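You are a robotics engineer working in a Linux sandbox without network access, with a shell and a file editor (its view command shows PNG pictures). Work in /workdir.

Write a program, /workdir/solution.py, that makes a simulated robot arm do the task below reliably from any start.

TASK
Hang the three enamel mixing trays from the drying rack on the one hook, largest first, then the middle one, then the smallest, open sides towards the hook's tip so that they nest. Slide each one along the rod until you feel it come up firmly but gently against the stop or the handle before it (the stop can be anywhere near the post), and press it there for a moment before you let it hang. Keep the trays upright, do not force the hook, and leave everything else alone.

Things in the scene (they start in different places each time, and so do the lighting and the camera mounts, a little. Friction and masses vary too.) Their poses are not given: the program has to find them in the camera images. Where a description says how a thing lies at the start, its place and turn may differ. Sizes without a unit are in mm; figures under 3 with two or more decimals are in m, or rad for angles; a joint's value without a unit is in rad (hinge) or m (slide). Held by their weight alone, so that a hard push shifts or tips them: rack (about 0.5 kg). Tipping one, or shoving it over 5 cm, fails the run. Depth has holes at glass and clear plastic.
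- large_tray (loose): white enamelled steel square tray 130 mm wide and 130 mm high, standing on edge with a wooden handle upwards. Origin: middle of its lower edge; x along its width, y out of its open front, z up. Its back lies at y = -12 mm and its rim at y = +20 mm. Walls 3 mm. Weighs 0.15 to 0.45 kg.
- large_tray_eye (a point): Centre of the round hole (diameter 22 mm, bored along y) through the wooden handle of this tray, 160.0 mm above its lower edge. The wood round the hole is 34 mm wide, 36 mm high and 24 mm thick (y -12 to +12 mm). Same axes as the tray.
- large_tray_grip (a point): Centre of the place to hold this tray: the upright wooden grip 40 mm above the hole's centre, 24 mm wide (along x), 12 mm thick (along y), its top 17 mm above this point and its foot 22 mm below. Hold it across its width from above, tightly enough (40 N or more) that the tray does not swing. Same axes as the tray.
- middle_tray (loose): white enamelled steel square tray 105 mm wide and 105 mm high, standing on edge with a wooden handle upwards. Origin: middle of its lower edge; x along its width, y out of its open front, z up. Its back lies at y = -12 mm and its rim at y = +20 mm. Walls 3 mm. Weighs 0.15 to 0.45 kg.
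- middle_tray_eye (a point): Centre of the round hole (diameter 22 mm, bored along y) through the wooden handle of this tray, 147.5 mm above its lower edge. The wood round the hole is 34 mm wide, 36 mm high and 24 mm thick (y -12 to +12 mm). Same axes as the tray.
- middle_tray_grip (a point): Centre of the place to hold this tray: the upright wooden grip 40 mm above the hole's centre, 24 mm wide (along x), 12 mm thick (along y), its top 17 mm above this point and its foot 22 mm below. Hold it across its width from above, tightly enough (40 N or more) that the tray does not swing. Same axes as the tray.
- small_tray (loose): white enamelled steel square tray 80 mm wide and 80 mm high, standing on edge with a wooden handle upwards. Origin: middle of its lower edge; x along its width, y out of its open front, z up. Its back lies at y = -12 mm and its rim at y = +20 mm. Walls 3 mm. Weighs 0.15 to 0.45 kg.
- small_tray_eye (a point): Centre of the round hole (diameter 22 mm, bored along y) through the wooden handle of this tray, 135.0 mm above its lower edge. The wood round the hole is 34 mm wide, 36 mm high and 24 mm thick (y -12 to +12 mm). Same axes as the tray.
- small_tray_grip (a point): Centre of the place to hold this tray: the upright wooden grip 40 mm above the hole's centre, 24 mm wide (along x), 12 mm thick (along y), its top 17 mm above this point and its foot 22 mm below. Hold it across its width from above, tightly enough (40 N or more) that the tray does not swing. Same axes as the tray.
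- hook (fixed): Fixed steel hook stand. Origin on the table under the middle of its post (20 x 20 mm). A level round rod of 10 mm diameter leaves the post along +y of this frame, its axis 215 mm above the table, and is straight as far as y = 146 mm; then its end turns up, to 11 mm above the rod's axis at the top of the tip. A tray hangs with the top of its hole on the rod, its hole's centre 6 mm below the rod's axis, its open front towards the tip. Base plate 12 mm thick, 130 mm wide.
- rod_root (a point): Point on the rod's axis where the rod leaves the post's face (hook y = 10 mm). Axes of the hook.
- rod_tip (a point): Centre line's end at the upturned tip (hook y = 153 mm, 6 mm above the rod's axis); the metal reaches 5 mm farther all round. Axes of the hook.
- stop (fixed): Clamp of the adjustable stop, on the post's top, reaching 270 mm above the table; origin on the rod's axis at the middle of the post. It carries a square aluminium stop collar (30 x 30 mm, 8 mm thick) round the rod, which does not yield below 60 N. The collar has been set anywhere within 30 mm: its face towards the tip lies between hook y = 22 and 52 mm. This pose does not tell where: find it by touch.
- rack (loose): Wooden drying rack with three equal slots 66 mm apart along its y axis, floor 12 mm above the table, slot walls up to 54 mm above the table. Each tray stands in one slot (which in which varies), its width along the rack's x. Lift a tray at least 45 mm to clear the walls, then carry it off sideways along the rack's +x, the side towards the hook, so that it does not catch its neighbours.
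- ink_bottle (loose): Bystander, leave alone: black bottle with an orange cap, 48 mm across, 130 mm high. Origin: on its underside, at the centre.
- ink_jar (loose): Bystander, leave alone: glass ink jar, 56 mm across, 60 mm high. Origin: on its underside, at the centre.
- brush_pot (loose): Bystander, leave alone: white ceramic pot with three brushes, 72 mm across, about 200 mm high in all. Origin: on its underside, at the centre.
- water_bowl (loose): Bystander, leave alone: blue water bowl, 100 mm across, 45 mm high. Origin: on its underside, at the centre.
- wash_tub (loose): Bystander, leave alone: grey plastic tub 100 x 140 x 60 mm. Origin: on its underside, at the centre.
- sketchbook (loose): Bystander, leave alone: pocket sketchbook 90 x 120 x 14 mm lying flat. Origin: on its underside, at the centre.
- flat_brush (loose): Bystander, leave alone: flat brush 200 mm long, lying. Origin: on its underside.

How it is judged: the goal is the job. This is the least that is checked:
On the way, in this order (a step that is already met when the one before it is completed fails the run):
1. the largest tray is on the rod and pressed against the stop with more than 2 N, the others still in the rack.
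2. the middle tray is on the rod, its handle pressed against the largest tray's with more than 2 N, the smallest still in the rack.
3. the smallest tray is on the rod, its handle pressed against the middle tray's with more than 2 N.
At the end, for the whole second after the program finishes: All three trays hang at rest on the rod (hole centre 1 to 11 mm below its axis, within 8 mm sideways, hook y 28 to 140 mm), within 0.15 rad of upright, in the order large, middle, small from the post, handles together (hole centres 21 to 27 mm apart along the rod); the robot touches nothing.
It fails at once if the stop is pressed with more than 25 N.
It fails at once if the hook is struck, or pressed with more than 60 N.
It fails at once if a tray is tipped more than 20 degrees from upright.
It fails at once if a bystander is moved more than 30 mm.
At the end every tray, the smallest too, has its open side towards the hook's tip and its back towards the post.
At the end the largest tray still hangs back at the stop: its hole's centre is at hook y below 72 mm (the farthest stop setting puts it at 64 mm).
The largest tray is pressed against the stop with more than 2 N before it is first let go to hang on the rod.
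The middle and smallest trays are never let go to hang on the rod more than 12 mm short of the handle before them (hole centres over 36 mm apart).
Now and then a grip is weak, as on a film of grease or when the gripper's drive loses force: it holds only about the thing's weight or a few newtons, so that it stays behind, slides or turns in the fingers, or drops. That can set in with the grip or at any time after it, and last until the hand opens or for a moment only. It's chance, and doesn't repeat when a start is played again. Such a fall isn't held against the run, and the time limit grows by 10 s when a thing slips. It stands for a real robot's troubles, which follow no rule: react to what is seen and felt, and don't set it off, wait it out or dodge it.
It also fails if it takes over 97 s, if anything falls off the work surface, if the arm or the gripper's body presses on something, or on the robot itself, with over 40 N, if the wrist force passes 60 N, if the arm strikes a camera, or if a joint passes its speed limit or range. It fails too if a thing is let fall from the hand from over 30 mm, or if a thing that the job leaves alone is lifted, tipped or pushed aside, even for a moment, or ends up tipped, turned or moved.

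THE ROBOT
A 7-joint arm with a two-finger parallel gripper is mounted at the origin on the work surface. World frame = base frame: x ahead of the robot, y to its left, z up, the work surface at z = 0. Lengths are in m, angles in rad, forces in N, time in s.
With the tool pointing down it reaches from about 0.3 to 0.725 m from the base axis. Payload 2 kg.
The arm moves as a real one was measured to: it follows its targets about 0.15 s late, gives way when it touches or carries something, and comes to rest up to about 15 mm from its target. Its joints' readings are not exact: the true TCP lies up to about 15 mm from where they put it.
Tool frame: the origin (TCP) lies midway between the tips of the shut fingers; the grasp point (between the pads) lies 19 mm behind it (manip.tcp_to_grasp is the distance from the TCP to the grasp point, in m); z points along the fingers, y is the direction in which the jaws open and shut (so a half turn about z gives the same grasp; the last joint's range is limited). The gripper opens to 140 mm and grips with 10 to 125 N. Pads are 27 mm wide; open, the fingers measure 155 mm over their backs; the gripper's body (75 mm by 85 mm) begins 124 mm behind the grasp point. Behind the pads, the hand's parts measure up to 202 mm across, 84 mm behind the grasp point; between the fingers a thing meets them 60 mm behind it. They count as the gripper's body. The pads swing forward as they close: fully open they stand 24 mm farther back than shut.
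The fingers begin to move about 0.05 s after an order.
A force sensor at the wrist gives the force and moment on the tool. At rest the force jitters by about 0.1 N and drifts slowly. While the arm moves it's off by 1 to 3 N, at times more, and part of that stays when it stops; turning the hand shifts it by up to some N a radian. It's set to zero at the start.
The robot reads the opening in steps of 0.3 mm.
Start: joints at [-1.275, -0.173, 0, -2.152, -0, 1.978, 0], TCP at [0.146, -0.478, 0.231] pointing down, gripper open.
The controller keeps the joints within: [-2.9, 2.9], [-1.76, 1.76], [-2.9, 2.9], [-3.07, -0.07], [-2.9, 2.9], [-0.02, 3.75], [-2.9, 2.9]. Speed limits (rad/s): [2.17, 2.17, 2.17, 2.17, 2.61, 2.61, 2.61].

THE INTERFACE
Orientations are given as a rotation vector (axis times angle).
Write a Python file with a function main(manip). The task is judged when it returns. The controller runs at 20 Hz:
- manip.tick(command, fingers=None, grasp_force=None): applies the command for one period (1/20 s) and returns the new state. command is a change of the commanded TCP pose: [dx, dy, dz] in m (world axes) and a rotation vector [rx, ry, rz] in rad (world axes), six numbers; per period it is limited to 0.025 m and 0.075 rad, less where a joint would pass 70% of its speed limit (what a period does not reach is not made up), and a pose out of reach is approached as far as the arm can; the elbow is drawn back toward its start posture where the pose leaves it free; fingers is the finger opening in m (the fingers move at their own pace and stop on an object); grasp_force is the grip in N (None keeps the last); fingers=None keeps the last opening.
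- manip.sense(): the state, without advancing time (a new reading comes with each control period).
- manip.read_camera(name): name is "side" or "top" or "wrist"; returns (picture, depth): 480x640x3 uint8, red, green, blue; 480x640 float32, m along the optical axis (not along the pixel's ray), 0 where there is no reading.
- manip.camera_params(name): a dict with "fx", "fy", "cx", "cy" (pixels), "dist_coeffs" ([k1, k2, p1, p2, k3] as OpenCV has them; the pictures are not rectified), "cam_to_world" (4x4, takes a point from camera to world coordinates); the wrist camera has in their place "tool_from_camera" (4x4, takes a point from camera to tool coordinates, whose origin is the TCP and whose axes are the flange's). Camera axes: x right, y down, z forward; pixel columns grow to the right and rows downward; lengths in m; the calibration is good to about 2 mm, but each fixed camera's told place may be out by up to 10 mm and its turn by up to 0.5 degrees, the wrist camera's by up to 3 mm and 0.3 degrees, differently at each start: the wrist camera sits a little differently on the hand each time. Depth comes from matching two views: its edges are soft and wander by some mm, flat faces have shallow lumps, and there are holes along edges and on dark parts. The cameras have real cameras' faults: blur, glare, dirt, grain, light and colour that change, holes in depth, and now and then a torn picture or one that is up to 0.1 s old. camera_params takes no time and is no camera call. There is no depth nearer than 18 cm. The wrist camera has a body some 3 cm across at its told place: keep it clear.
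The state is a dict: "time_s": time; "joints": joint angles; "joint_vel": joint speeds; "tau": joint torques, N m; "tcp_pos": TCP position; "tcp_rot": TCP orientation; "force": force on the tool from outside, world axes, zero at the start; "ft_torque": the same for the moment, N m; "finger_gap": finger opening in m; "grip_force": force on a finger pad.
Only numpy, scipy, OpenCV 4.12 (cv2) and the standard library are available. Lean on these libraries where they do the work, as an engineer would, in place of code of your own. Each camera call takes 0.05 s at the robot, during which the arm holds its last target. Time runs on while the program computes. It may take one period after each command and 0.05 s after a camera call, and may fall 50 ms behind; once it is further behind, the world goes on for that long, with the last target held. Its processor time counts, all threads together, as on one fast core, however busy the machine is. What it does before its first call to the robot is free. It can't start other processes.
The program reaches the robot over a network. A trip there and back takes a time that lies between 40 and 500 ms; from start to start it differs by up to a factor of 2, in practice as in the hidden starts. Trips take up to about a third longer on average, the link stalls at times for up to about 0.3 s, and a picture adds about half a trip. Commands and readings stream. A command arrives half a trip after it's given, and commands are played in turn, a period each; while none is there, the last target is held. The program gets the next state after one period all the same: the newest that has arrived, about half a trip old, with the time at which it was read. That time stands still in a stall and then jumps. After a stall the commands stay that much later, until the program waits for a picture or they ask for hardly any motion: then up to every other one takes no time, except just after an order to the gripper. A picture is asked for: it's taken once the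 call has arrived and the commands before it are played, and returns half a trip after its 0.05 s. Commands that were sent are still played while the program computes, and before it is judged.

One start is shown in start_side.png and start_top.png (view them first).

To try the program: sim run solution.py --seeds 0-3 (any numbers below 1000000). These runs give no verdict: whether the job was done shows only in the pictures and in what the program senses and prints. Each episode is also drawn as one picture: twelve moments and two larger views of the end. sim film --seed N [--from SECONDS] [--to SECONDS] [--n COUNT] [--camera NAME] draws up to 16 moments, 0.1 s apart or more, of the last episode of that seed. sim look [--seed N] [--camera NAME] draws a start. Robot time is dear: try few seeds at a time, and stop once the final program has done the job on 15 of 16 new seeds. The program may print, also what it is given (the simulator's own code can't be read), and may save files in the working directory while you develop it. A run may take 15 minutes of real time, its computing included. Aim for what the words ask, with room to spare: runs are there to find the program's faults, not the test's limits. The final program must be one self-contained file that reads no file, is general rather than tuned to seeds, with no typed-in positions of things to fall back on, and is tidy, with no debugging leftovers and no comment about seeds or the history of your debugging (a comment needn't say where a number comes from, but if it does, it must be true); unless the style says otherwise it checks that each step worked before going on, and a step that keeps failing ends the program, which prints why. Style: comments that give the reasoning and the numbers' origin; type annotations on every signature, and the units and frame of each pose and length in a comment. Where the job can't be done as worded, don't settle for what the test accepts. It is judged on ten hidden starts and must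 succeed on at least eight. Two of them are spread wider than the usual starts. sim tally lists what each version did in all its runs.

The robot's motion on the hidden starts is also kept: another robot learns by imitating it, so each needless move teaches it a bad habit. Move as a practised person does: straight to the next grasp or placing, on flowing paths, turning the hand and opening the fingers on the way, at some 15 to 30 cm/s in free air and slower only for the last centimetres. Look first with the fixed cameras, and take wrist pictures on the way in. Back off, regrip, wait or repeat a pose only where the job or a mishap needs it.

View /workdir/start_side.png

View /workdir/start_top.png

```bash
cd /workdir; ls -la; sim --help; sim run --help; sim look --help; sim film --help; nproc; python3 -V; python3 -c "import matplotlib"
```

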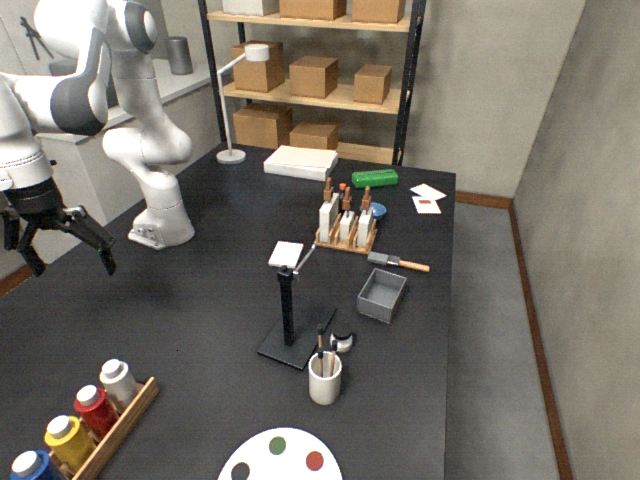

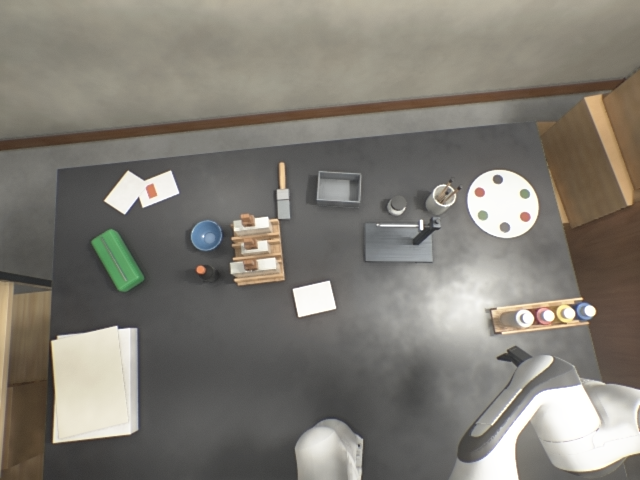

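```text
total 816
drwxr-xr-x  3 agent agent   4096 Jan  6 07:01 .
drwxr-xr-x 23 root  root    4096 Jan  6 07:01 ..
drwxr-xr-x  2 agent agent   4096 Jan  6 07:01 pics
-rw-r--r--  1 agent agent 479427 Jan  1  1970 start_side.png
-rw-r--r--  1 agent agent 336530 Jan  1  1970 start_top.png
usage: sim [-h] {run,look,film,tally} ...

positional arguments:
  {run,look,film,tally}

options:
  -h, --help            show this help message and exit
usage: sim run [-h] [--seeds SEEDS] [--film] program

positional arguments:
  program

options:
  -h, --help     show this help message and exit
  --seeds SEEDS
  --film
usage: sim look [-h] [--seed SEED] [--camera CAMERA]

options:
  -h, --help       show this help message and exit
  --seed SEED
  --camera CAMERA
usage: sim film [-h] [--seed SEED] [--from START] [--to STOP] [--n N]
                [--camera CAMERA]

options:
  -h, --help       show this help message and exit
  --seed SEED
  --from START
  --to STOP
  --n N
  --camera CAMERA
4
Python 3.13.15
Traceback (most recent call last):
  File "<string>", line 1, in <module>
    import matplotlib
ModuleNotFoundError: No module named 'matplotlib'
```

```bash
cd /workdir; mkdir -p data; cat > cap.py <<'E'
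import numpy as np, pickle, time, os
def main(manip):
    d={}
    s=manip.sense(); d['s']=s
    print(s, manip.tcp_to_grasp, [a for a in dir(manip) if not a.startswith('_')])
    for n in ('top','side','wrist'):
        d[n]=manip.read_camera(n); d[n+'_p']=manip.camera_params(n)
        print(n, manip.sense()['time_s'], d[n+'_p'])
    d['top2']=manip.read_camera('top')
    k=len(os.listdir('/workdir/data'))
    pickle.dump(d,open('/workdir/data/c%d_%d.pkl'%(k,os.getpid()),'wb'))
E
sim run cap.py --seeds 0; ls data pics; sim tally
```

```text
seed 0: ran (1.95 s)
  peaks (forces smoothed over 0.04 s; joint_speed as a share of its limit): {'wrist_N': 0.08, 'joint_speed': 0.0}
  printed:
    {'time_s': 0.0, 'joints': array([-1.27503096e+00, -1.74335812e-01,  7.88638215e-05, -2.15328109e+00,
           -1.47944444e-07,  1.97824539e+00,  5.81351421e-05]), 'joint_vel': array([-1.78896796e-03,  3.17152279e-04, -1.57091095e-03,  1.14715946e-03,
            1.49665343e-03,  1.90696968e-03, -1.52332201e-05]), 'tau': array([-2.22882612e-02, -2.55349362e+01, -1.85348450e-01,  2.40332165e+01,
            6.50959078e-01,  2.57974848e+00,  6.74821320e-02]), 'tcp_pos': array([ 0.14559533, -0.47769974,  0.2309019 ]), 'tcp_rot': array([-2.52420409e+00,  1.86961228e+00,  8.96280790e-04]), 'force': array([0., 0., 0.]), 'ft_torque': array([-0.00313657, -0.00202885, -0.00471789]), 'grip_force': 0.0, 'finger_gap': 0.140041} 0.0188 ['IKError', 'camera_params', 'read_camera', 'sense', 'tcp_to_grasp', 'tick']
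    top 0.125 {'fx': 392.41, 'fy': 391.91, 'cx': 322.59, 'cy': 239.52, 'dist_coeffs': array([-5.412e-02,  6.110e-02, -9.800e-04, -9.000e-05, -2.060e-02]), 'cam_to_world': array([[-0.02724878, -0.97499794,  0.22053688,  0.34544007],
           [-0.99962531,  0.02715039, -0.00347787, -0.0344732 ],
           [-0.00259675, -0.22054901, -0.97537244,  1.26177245],
           [ 0.        ,  0.        ,  0.        ,  1.        ]])}
    side 0.2667 {'fx': 377.7, 'fy': 377.7, 'cx': 326.7, 'cy': 238.5, 'dist_coeffs': array([0.0532, 0.    , 0.    , 0.    , 0.    ]), 'cam_to_world': array([[ 0.9692901 ,  0.14135397, -0.20123559,  0.82402461],
           [ 0.2458403 , -0.53611638,  0.80755295, -0.95349572],
           [ 0.00626512, -0.8322249 , -0.5544028 ,  0.77713956],
           [ 0.        ,  0.        ,  0.        ,  1.        ]])}
    wrist 0.4583 {'fx': 391.39, 'fy': 390.83, 'cx': 319.61, 'cy': 235.37, 'dist_coeffs': array([-5.494e-02,  6.203e-02,  2.200e-04, -4.000e-05, -2.105e-02]), 'tool_from_camera': array([[ 8.28576281e-04,  9.79410825e-01,  2.01875579e-01,
            -6.65972035e-02],
           [-9.99999580e-01,  7.32508477e-04,  5.50582699e-04,
            -2.06455926e-02],
           [ 3.91371083e-04, -2.01875950e-01,  9.79411021e-01,
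            -2.24712187e-01],
           [ 0.00000000e+00,  0.00000000e+00,  0.00000000e+00,
             1.00000000e+00]])}
1 run
data:
c0_864.pkl

pics:
version 1, cap.py: 1 runs, on seeds 0; peak wrist force 0 N, highest fall 0 mm, largest shift of a thing to be left alone 0 mm
The program as it stands hasn't run.
```

```bash
cd /workdir; sim run cap.py --seeds 1-7 | grep -E "^seed|top 0|top 1"; ls -tr data pics; cat > show.py <<'E'
import pickle,glob,cv2,numpy as np,os
fs=sorted(glob.glob('data/c*.pkl'),key=os.path.getmtime)
for n in('top','side'):
    ims=[pickle.load(open(f,'rb'))[n][0][...,::-1] for f in fs]
    while len(ims)%3: ims.append(ims[0]*0)
    cv2.imwrite(n+'s.png',np.vstack([np.hstack(ims[i:i+3]) for i in range(0,len(ims),3)]))
E
python3 show.py
```

View /workdir/tops.png

View /workdir/sides.png

```text
seed 1: ran (1.87 s)
    top 0.1083 {'fx': 392.41, 'fy': 391.91, 'cx': 322.59, 'cy': 239.52, 'dist_coeffs': array([-5.412e-02,  6.110e-02, -9.800e-04, -9.000e-05, -2.060e-02]), 'cam_to_world': array([[-0.03868669, -0.97278302,  0.2284656 ,  0.32298694],
seed 2: ran (2.07 s)
    top 0.2333 {'fx': 392.41, 'fy': 391.91, 'cx': 322.59, 'cy': 239.52, 'dist_coeffs': array([-5.412e-02,  6.110e-02, -9.800e-04, -9.000e-05, -2.060e-02]), 'cam_to_world': array([[-0.09828812, -0.96925464,  0.22557678,  0.33792291],
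seed 3: ran (1.91 s)
    top 0.1167 {'fx': 392.41, 'fy': 391.91, 'cx': 322.59, 'cy': 239.52, 'dist_coeffs': array([-5.412e-02,  6.110e-02, -9.800e-04, -9.000e-05, -2.060e-02]), 'cam_to_world': array([[ 0.02313863, -0.98069041,  0.19419299,  0.35048719],
seed 4: ran (1.84 s)
    top 0.1167 {'fx': 392.41, 'fy': 391.91, 'cx': 322.59, 'cy': 239.52, 'dist_coeffs': array([-5.412e-02,  6.110e-02, -9.800e-04, -9.000e-05, -2.060e-02]), 'cam_to_world': array([[ 0.08036988, -0.97018137,  0.22866742,  0.3248633 ],
seed 5: ran (2.13 s)
    top 0.1167 {'fx': 392.41, 'fy': 391.91, 'cx': 322.59, 'cy': 239.52, 'dist_coeffs': array([-5.412e-02,  6.110e-02, -9.800e-04, -9.000e-05, -2.060e-02]), 'cam_to_world': array([[-0.10444277, -0.97042081,  0.21765837,  0.33501717],
seed 6: ran (1.87 s)
    top 0.1083 {'fx': 392.41, 'fy': 391.91, 'cx': 322.59, 'cy': 239.52, 'dist_coeffs': array([-5.412e-02,  6.110e-02, -9.800e-04, -9.000e-05, -2.060e-02]), 'cam_to_world': array([[ 0.02595001, -0.97809042,  0.20655683,  0.36041504],
seed 7: ran (1.9 s)
    top 0.1167 {'fx': 392.41, 'fy': 391.91, 'cx': 322.59, 'cy': 239.52, 'dist_coeffs': array([-5.412e-02,  6.110e-02, -9.800e-04, -9.000e-05, -2.060e-02]), 'cam_to_world': array([[ 0.10532687, -0.9658981 ,  0.2365314 ,  0.3187776 ],
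pics:

data:
c0_864.pkl
c1_1197.pkl
c2_1201.pkl
c3_1198.pkl
c4_1199.pkl
c5_2068.pkl
c6_2066.pkl
c7_2072.pkl
```

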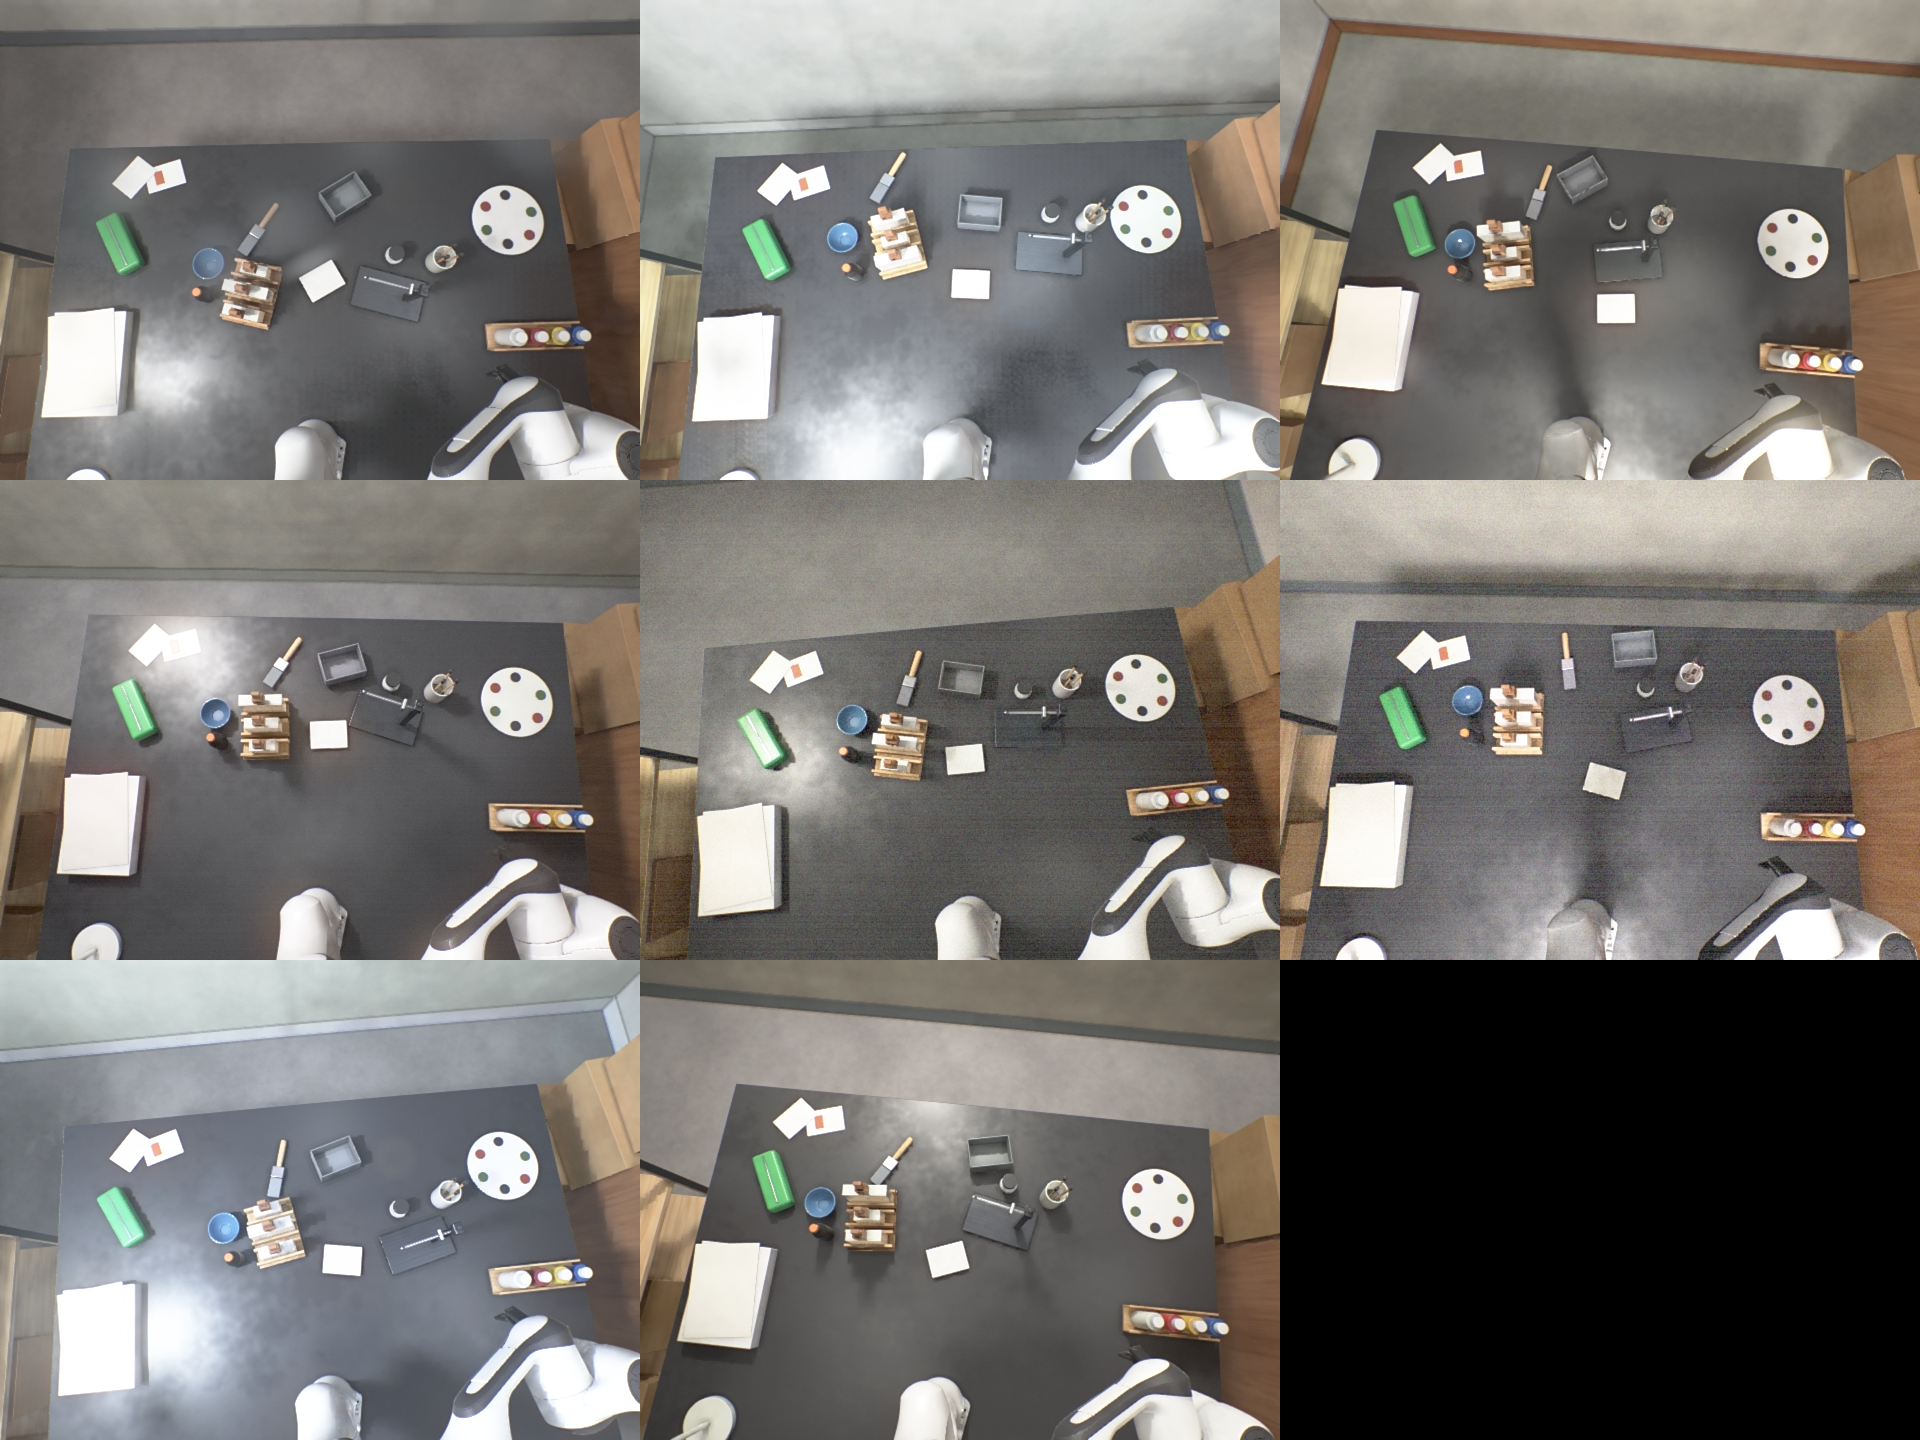

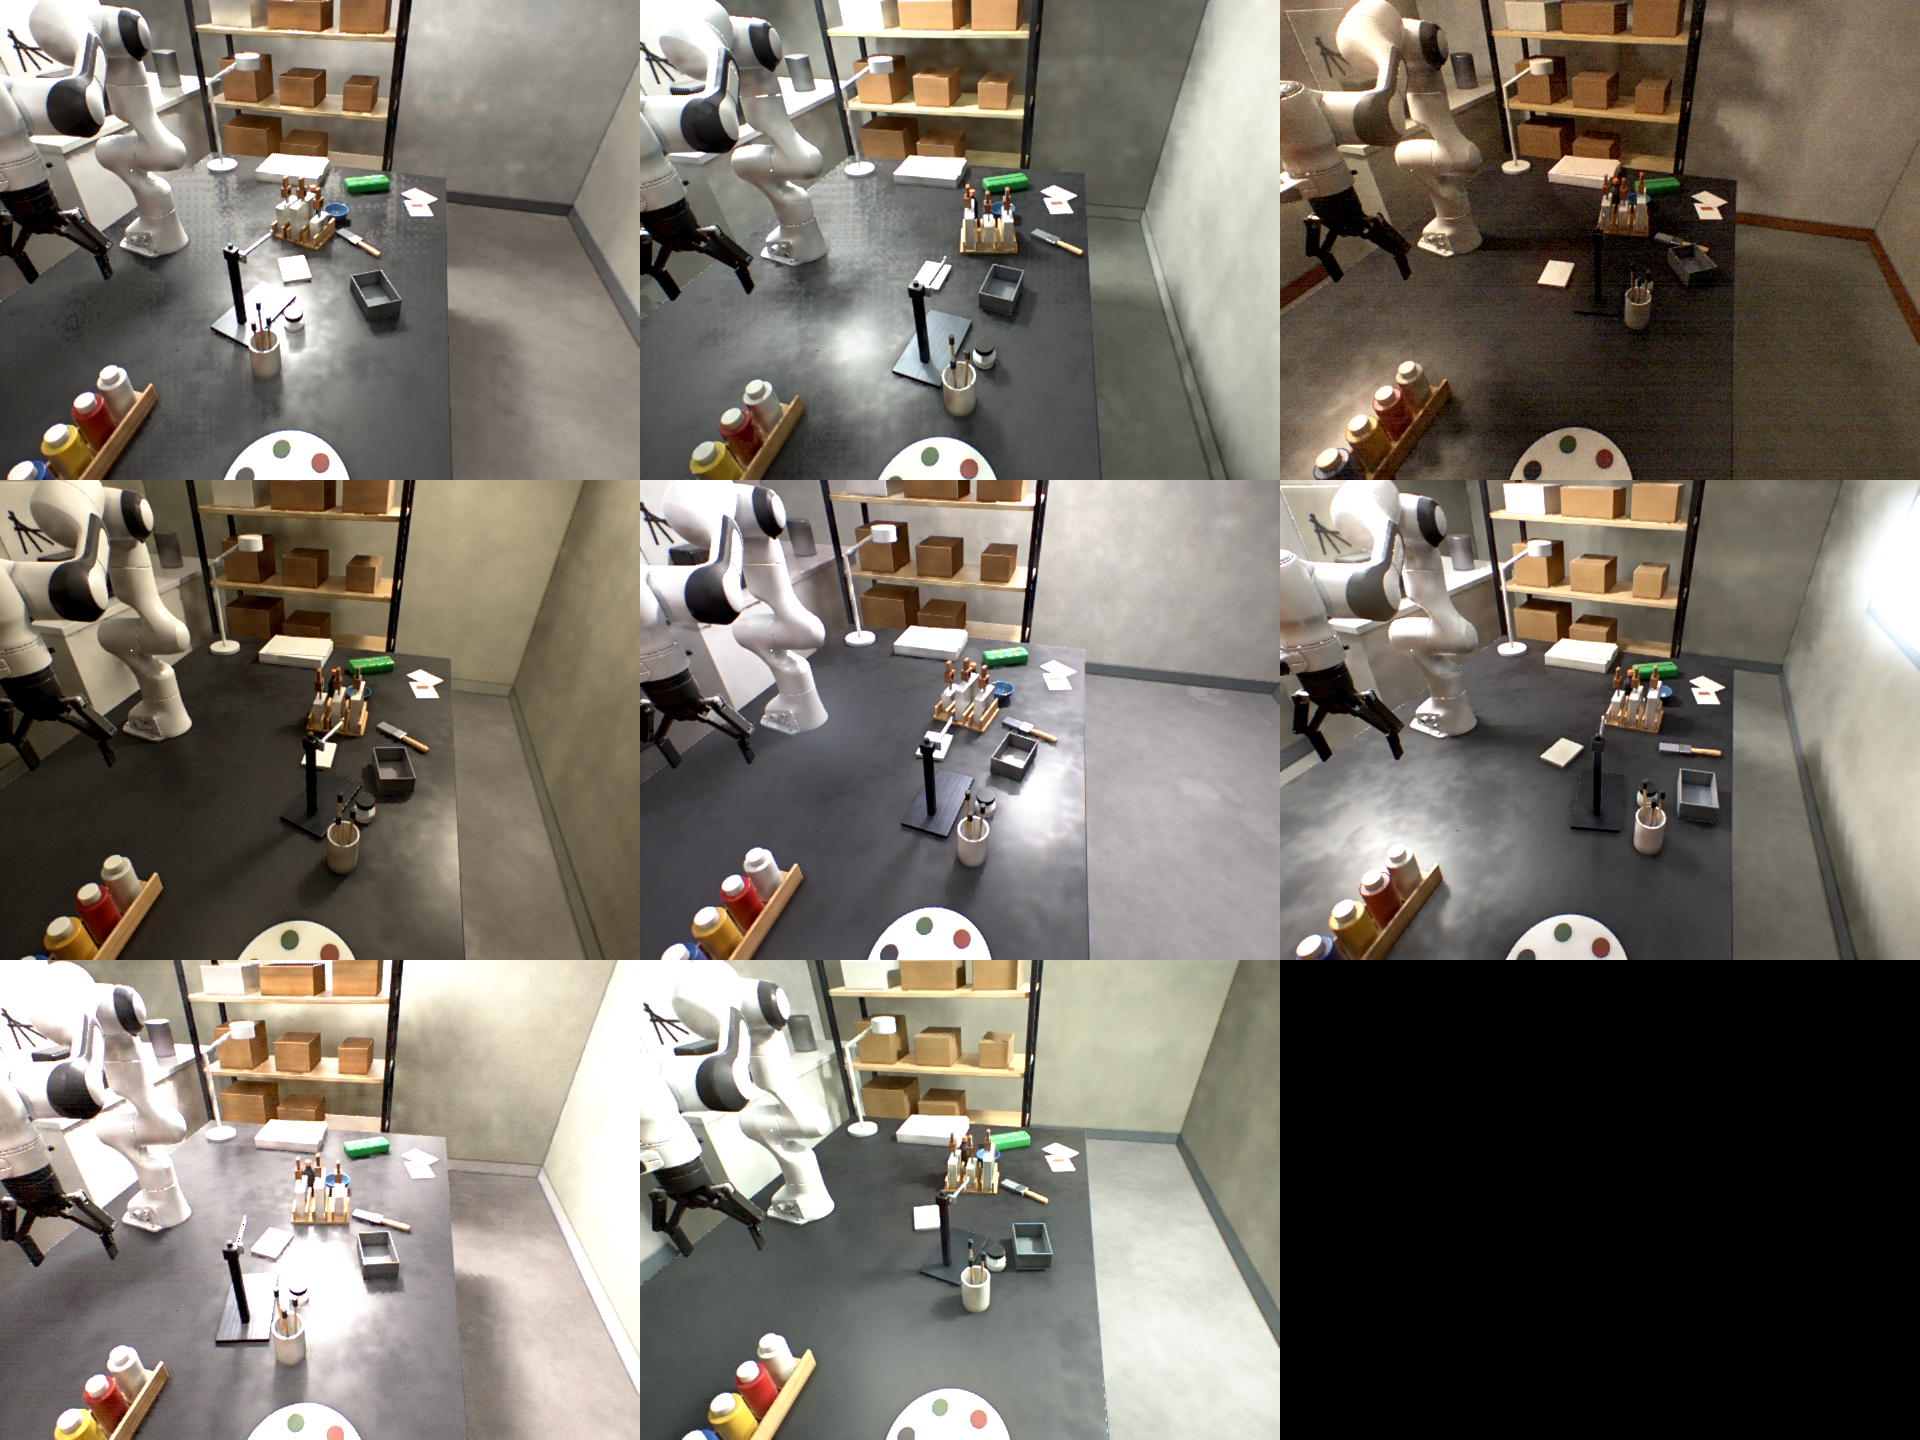

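```bash
cd /workdir; cat > lib.py <<'E'
import pickle,glob,cv2,numpy as np,os
def load(): return [pickle.load(open(f,'rb')) for f in sorted(glob.glob('data/c*.pkl'),key=os.path.getmtime)]
def K(p): return np.array([[p['fx'],0,p['cx']],[0,p['fy'],p['cy']],[0,0,1]])
def cloud(dep,p,T):
    u,v=np.meshgrid(np.arange(640),np.arange(480))
    r=cv2.undistortPoints(np.stack([u,v],-1).reshape(-1,1,2).astype(np.float32),K(p),p['dist_coeffs']).reshape(480,640,2)
    P=np.dstack([r*dep[...,None],dep])
    return P@T[:3,:3].T+T[:3,3]
def hcol(P,dep,lo=-0.02,hi=0.3):
    c=cv2.applyColorMap(np.clip((P[...,2]-lo)/(hi-lo)*255,0,255).astype(np.uint8),cv2.COLORMAP_TURBO); c[dep==0]=0; return c
E
cat > show.py <<'E'
from lib import *
D=load(); rows=[]
for d in D[:4]+D[5:7]:
    im,dep=d['top'];p=d['top_p'];P=cloud(dep,p,p['cam_to_world'])
    rows.append(cv2.resize(np.hstack([im[190:340,180:490,::-1],hcol(P,dep)[190:340,180:490]]),None,fx=3,fy=3,interpolation=cv2.INTER_NEAREST))
cv2.imwrite('a.png',np.vstack(rows[:4]))
rows=[]
for d in D[:3]:
    im,dep=d['side'];p=d['side_p'];P=cloud(dep,p,p['cam_to_world'])
    rows.append(cv2.resize(np.hstack([im[160:380,180:440,::-1],hcol(P,dep)[160:380,180:440]]),None,fx=3,fy=3,interpolation=cv2.INTER_NEAREST))
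cv2.imwrite('b.png',np.vstack(rows))
cv2.imwrite('c.png',D[0]['wrist'][0][...,::-1])
E
python3 show.py
```

View /workdir/a.png

View /workdir/b.png

View /workdir/c.png

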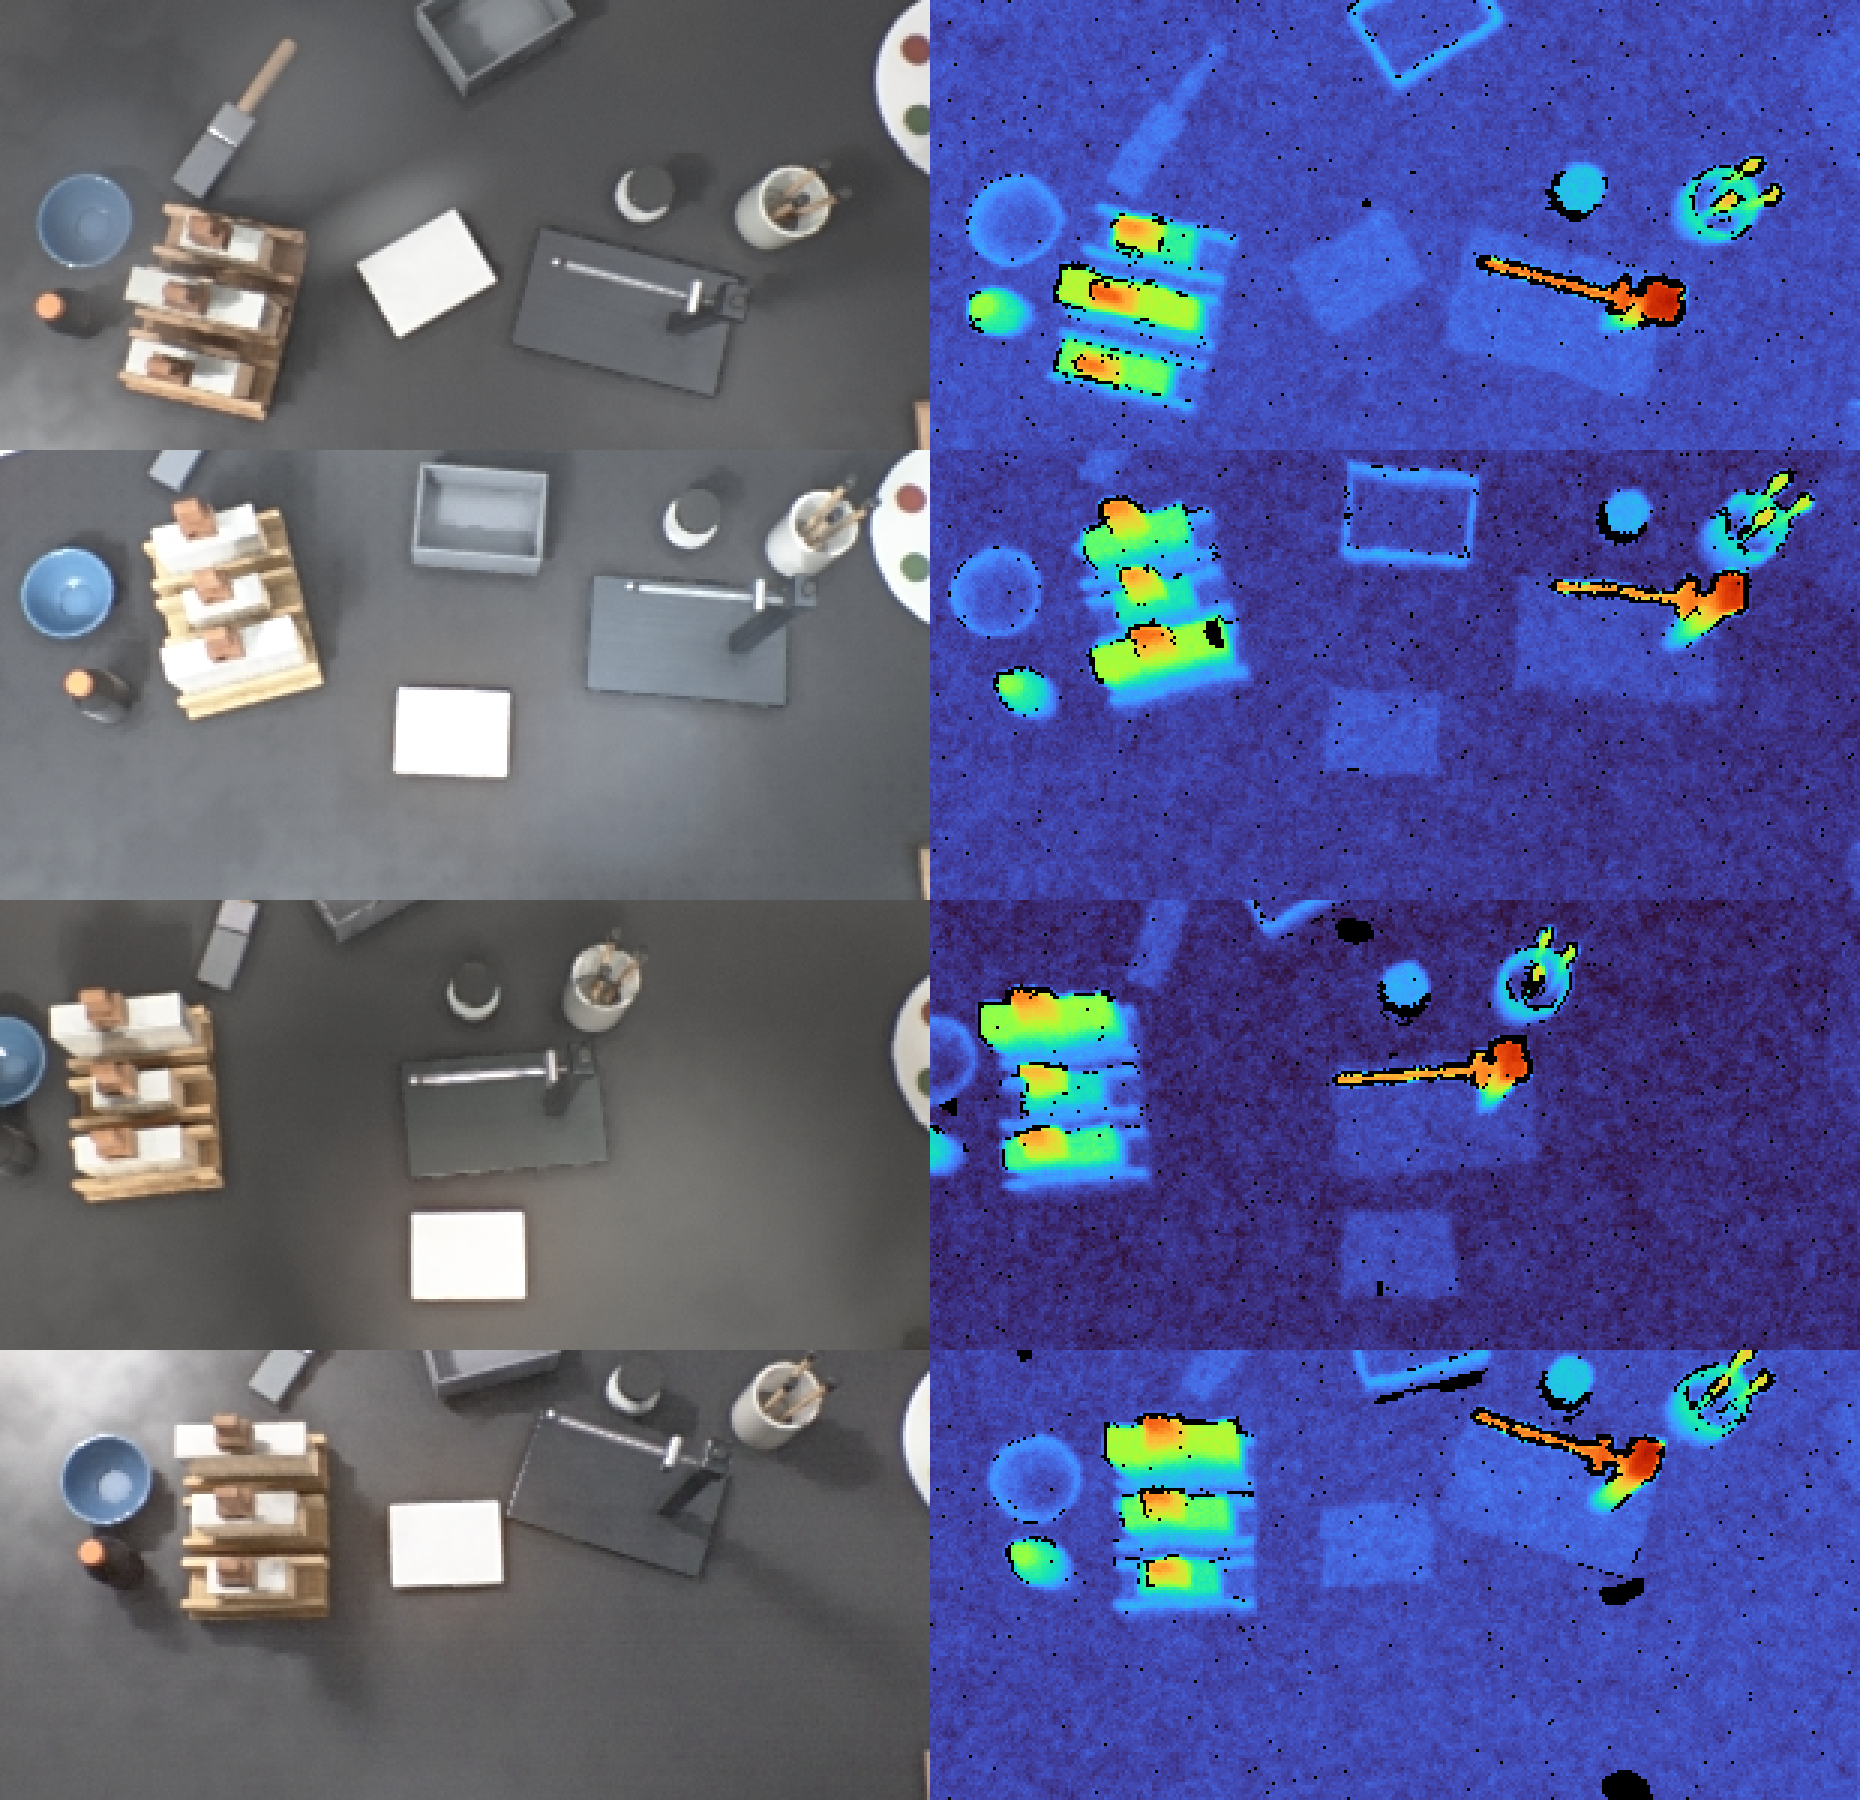

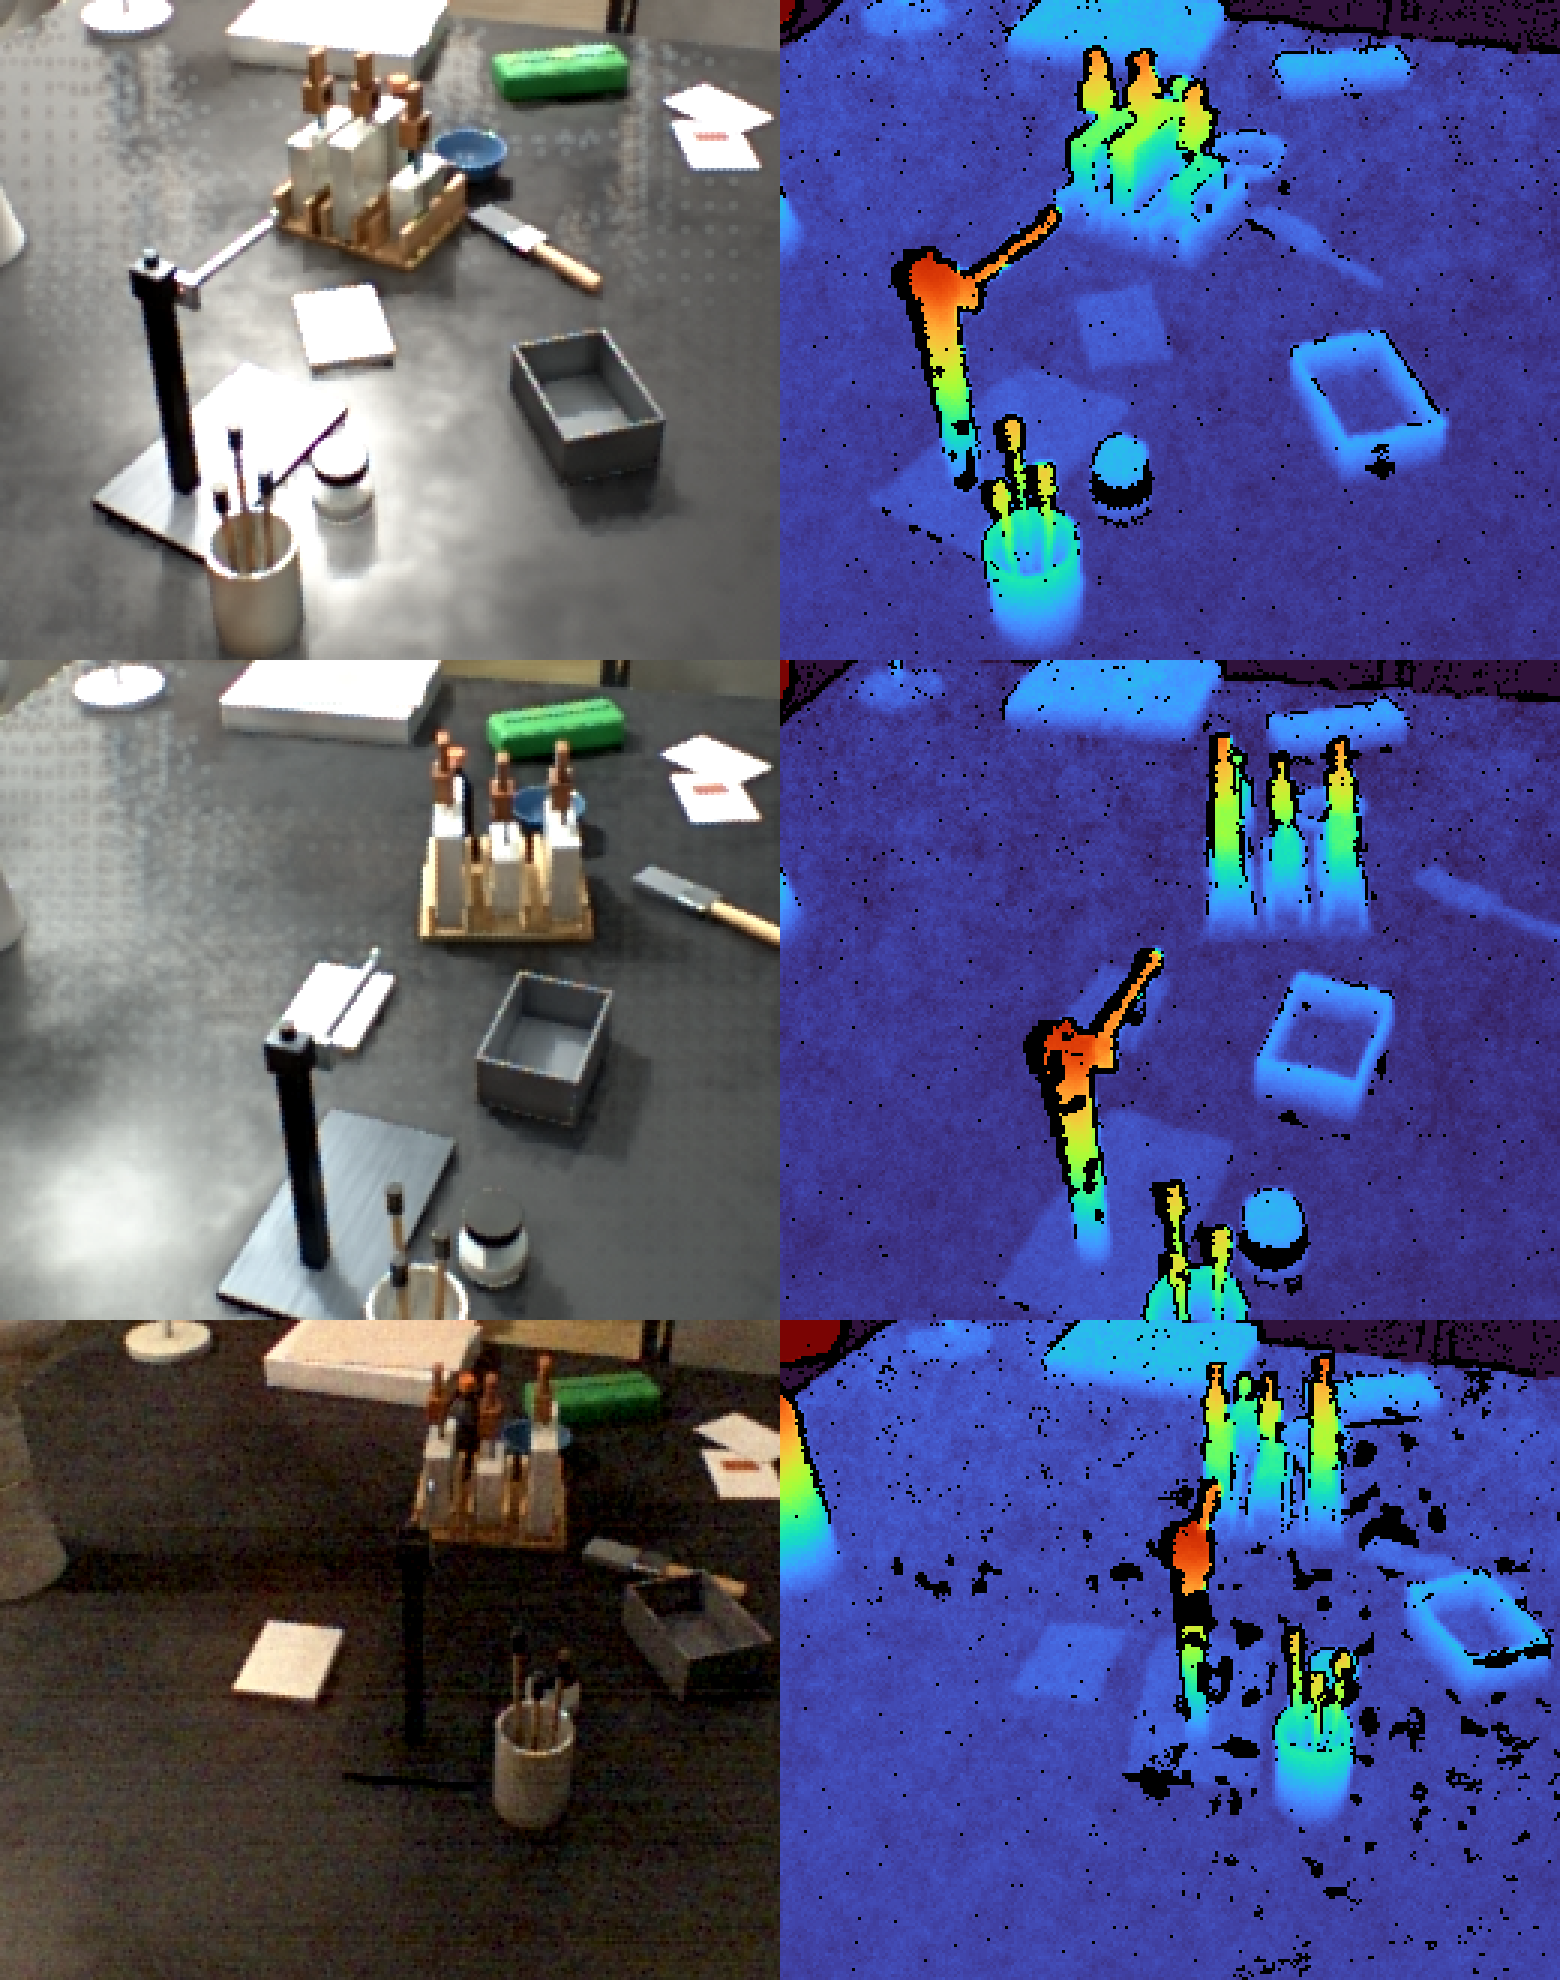

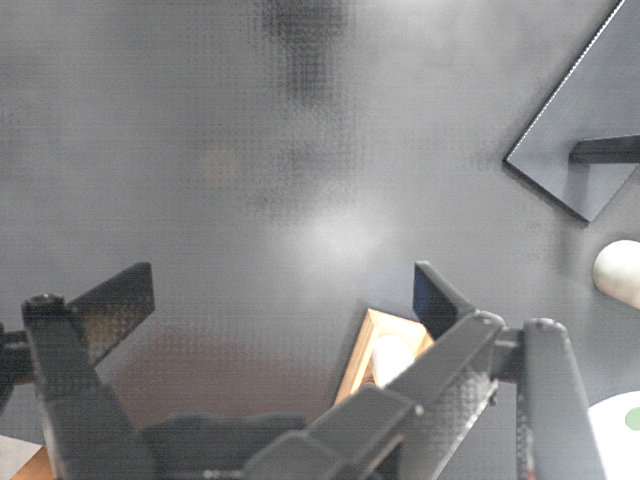

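```bash
cd /workdir; cat > coarse.py <<'E'
from lib import *
from scipy import ndimage
from scipy.spatial.transform import Rotation as Rot
import itertools,time
def level(P):
    Q=P[(np.abs(P[:,2])<0.04)][::23]
    A=np.c_[Q[:,:2],np.ones(len(Q))]; keep=np.ones(len(Q),bool)
    for tol in (0.015,0.008,0.005,0.005):
        c=np.linalg.lstsq(A[keep],Q[keep,2],rcond=None)[0]; keep=np.abs(A@c-Q[:,2])<tol
    return c
def clusters(P,cell=0.006):
    ij=np.floor((P[:,:2]-P[:,:2].min(0))/cell).astype(int)
    g=np.zeros(ij.max(0)+1,np.uint8); g[ij[:,0],ij[:,1]]=1
    lab,n=ndimage.label(g,np.ones((3,3))); l=lab[ij[:,0],ij[:,1]]
    return [P[l==k] for k in range(1,n+1)]
if __name__=='__main__':
  for d in load():
    im,dep=d['top'];p=d['top_p'];P=cloud(dep,p,p['cam_to_world'])[dep>0]
    r=np.hypot(P[:,0],P[:,1]); P=P[(r>0.25)&(r<0.85)&(P[:,0]>0)]
    c=level(P); P[:,2]-=P[:,:2]@c[:2]+c[2]
    print('plane',c.round(4))
    for C in clusters(P[(P[:,2]>0.17)&(P[:,2]<0.3)]):
        if len(C)>8: print('  ',len(C),C.mean(0).round(3),np.ptp(C,axis=0).round(3),np.percentile(C[:,2],[50,90]).round(3))
E
python3 coarse.py
```

```text
plane [-0.0025  0.0015  0.0081]
   51 [ 0.225 -0.434  0.274] [0.018 0.02  0.062] [0.275 0.294]
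   72 [0.393 0.2   0.194] [0.02  0.028 0.048] [0.193 0.213]
   291 [ 0.442 -0.257  0.229] [0.061 0.164 0.099] [0.222 0.26 ]
   109 [0.454 0.185 0.199] [0.026 0.039 0.059] [0.195 0.224]
   66 [0.518 0.17  0.189] [0.018 0.03  0.04 ] [0.189 0.203]
   13 [ 0.53  -0.38   0.182] [0.009 0.011 0.02 ] [0.184 0.189]
plane [-0.0016  0.0078 -0.0009]
   46 [ 0.213 -0.425  0.276] [0.018 0.016 0.059] [0.278 0.294]
   110 [0.545 0.176 0.201] [0.027 0.036 0.06 ] [0.199 0.225]
   305 [ 0.562 -0.322  0.222] [0.046 0.17  0.102] [0.219 0.259]
   53 [0.609 0.193 0.19 ] [0.021 0.026 0.04 ] [0.193 0.204]
   12 [ 0.649 -0.42   0.181] [0.009 0.013 0.019] [0.18  0.189]
   86 [0.672 0.208 0.193] [0.019 0.034 0.048] [0.192 0.215]
plane [-0.0008  0.0006 -0.0075]
   37 [ 0.212 -0.436  0.276] [0.018 0.013 0.077] [0.279 0.293]
   93 [0.469 0.272 0.192] [0.025 0.035 0.047] [0.188 0.213]
   54 [0.534 0.285 0.189] [0.017 0.028 0.033] [0.189 0.201]
   284 [ 0.565 -0.121  0.224] [0.043 0.17  0.101] [0.219 0.26 ]
   123 [0.599 0.297 0.197] [0.028 0.041 0.059] [0.191 0.223]
plane [ 0.0002 -0.0053  0.005 ]
   50 [ 0.22  -0.443  0.277] [0.02  0.021 0.056] [0.278 0.296]
   48 [0.497 0.168 0.188] [0.016 0.026 0.035] [0.187 0.202]
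   67 [0.561 0.172 0.192] [0.018 0.031 0.046] [0.19  0.213]
   279 [ 0.609 -0.239  0.224] [0.067 0.166 0.102] [0.218 0.259]
   112 [0.627 0.174 0.199] [0.029 0.038 0.06 ] [0.195 0.224]
plane [0.0049 0.0015 0.0064]
   50 [ 0.227 -0.437  0.275] [0.023 0.027 0.074] [0.275 0.295]
   49 [0.488 0.185 0.187] [0.018 0.024 0.034] [0.186 0.203]
   61 [0.55  0.177 0.196] [0.026 0.037 0.06 ] [0.192 0.227]
   314 [ 0.581 -0.266  0.223] [0.045 0.169 0.104] [0.218 0.259]
   77 [0.615 0.158 0.192] [0.02  0.03  0.046] [0.188 0.213]
   9 [ 0.691 -0.372  0.179] [0.009 0.009 0.014] [0.179 0.184]
plane [ 0.0021 -0.0066 -0.0012]
   46 [ 0.219 -0.443  0.275] [0.02  0.019 0.07 ] [0.276 0.294]
   53 [0.533 0.23  0.189] [0.017 0.031 0.037] [0.19  0.204]
   283 [ 0.608 -0.231  0.226] [0.04  0.163 0.1  ] [0.221 0.259]
   90 [0.598 0.231 0.191] [0.022 0.033 0.047] [0.189 0.212]
   109 [0.668 0.232 0.197] [0.024 0.037 0.061] [0.193 0.225]
   9 [ 0.743 -0.3    0.182] [0.011 0.008 0.016] [0.183 0.189]
plane [ 0.0002  0.0005 -0.0087]
   40 [ 0.216 -0.436  0.276] [0.017 0.011 0.055] [0.276 0.293]
   303 [ 0.441 -0.341  0.226] [0.048 0.169 0.094] [0.221 0.259]
   84 [0.455 0.114 0.195] [0.02  0.034 0.052] [0.194 0.217]
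   102 [0.52  0.126 0.2  ] [0.025 0.035 0.063] [0.196 0.228]
   11 [ 0.559 -0.422  0.181] [0.006 0.015 0.018] [0.179 0.189]
   61 [0.585 0.138 0.19 ] [0.021 0.027 0.037] [0.191 0.205]
   9 [ 0.603 -0.428  0.176] [0.008 0.009 0.013] [0.177 0.18 ]
plane [ 0.0071 -0.0011 -0.0077]
   41 [ 0.219 -0.443  0.274] [0.013 0.022 0.087] [0.276 0.296]
   78 [0.454 0.265 0.193] [0.018 0.038 0.051] [0.189 0.216]
   60 [0.517 0.272 0.188] [0.02  0.032 0.038] [0.189 0.202]
   249 [ 0.561 -0.155  0.229] [0.059 0.169 0.093] [0.22  0.261]
   124 [0.584 0.277 0.199] [0.029 0.044 0.056] [0.197 0.225]
   10 [ 0.645 -0.279  0.179] [0.01  0.006 0.013] [0.18  0.183]
```

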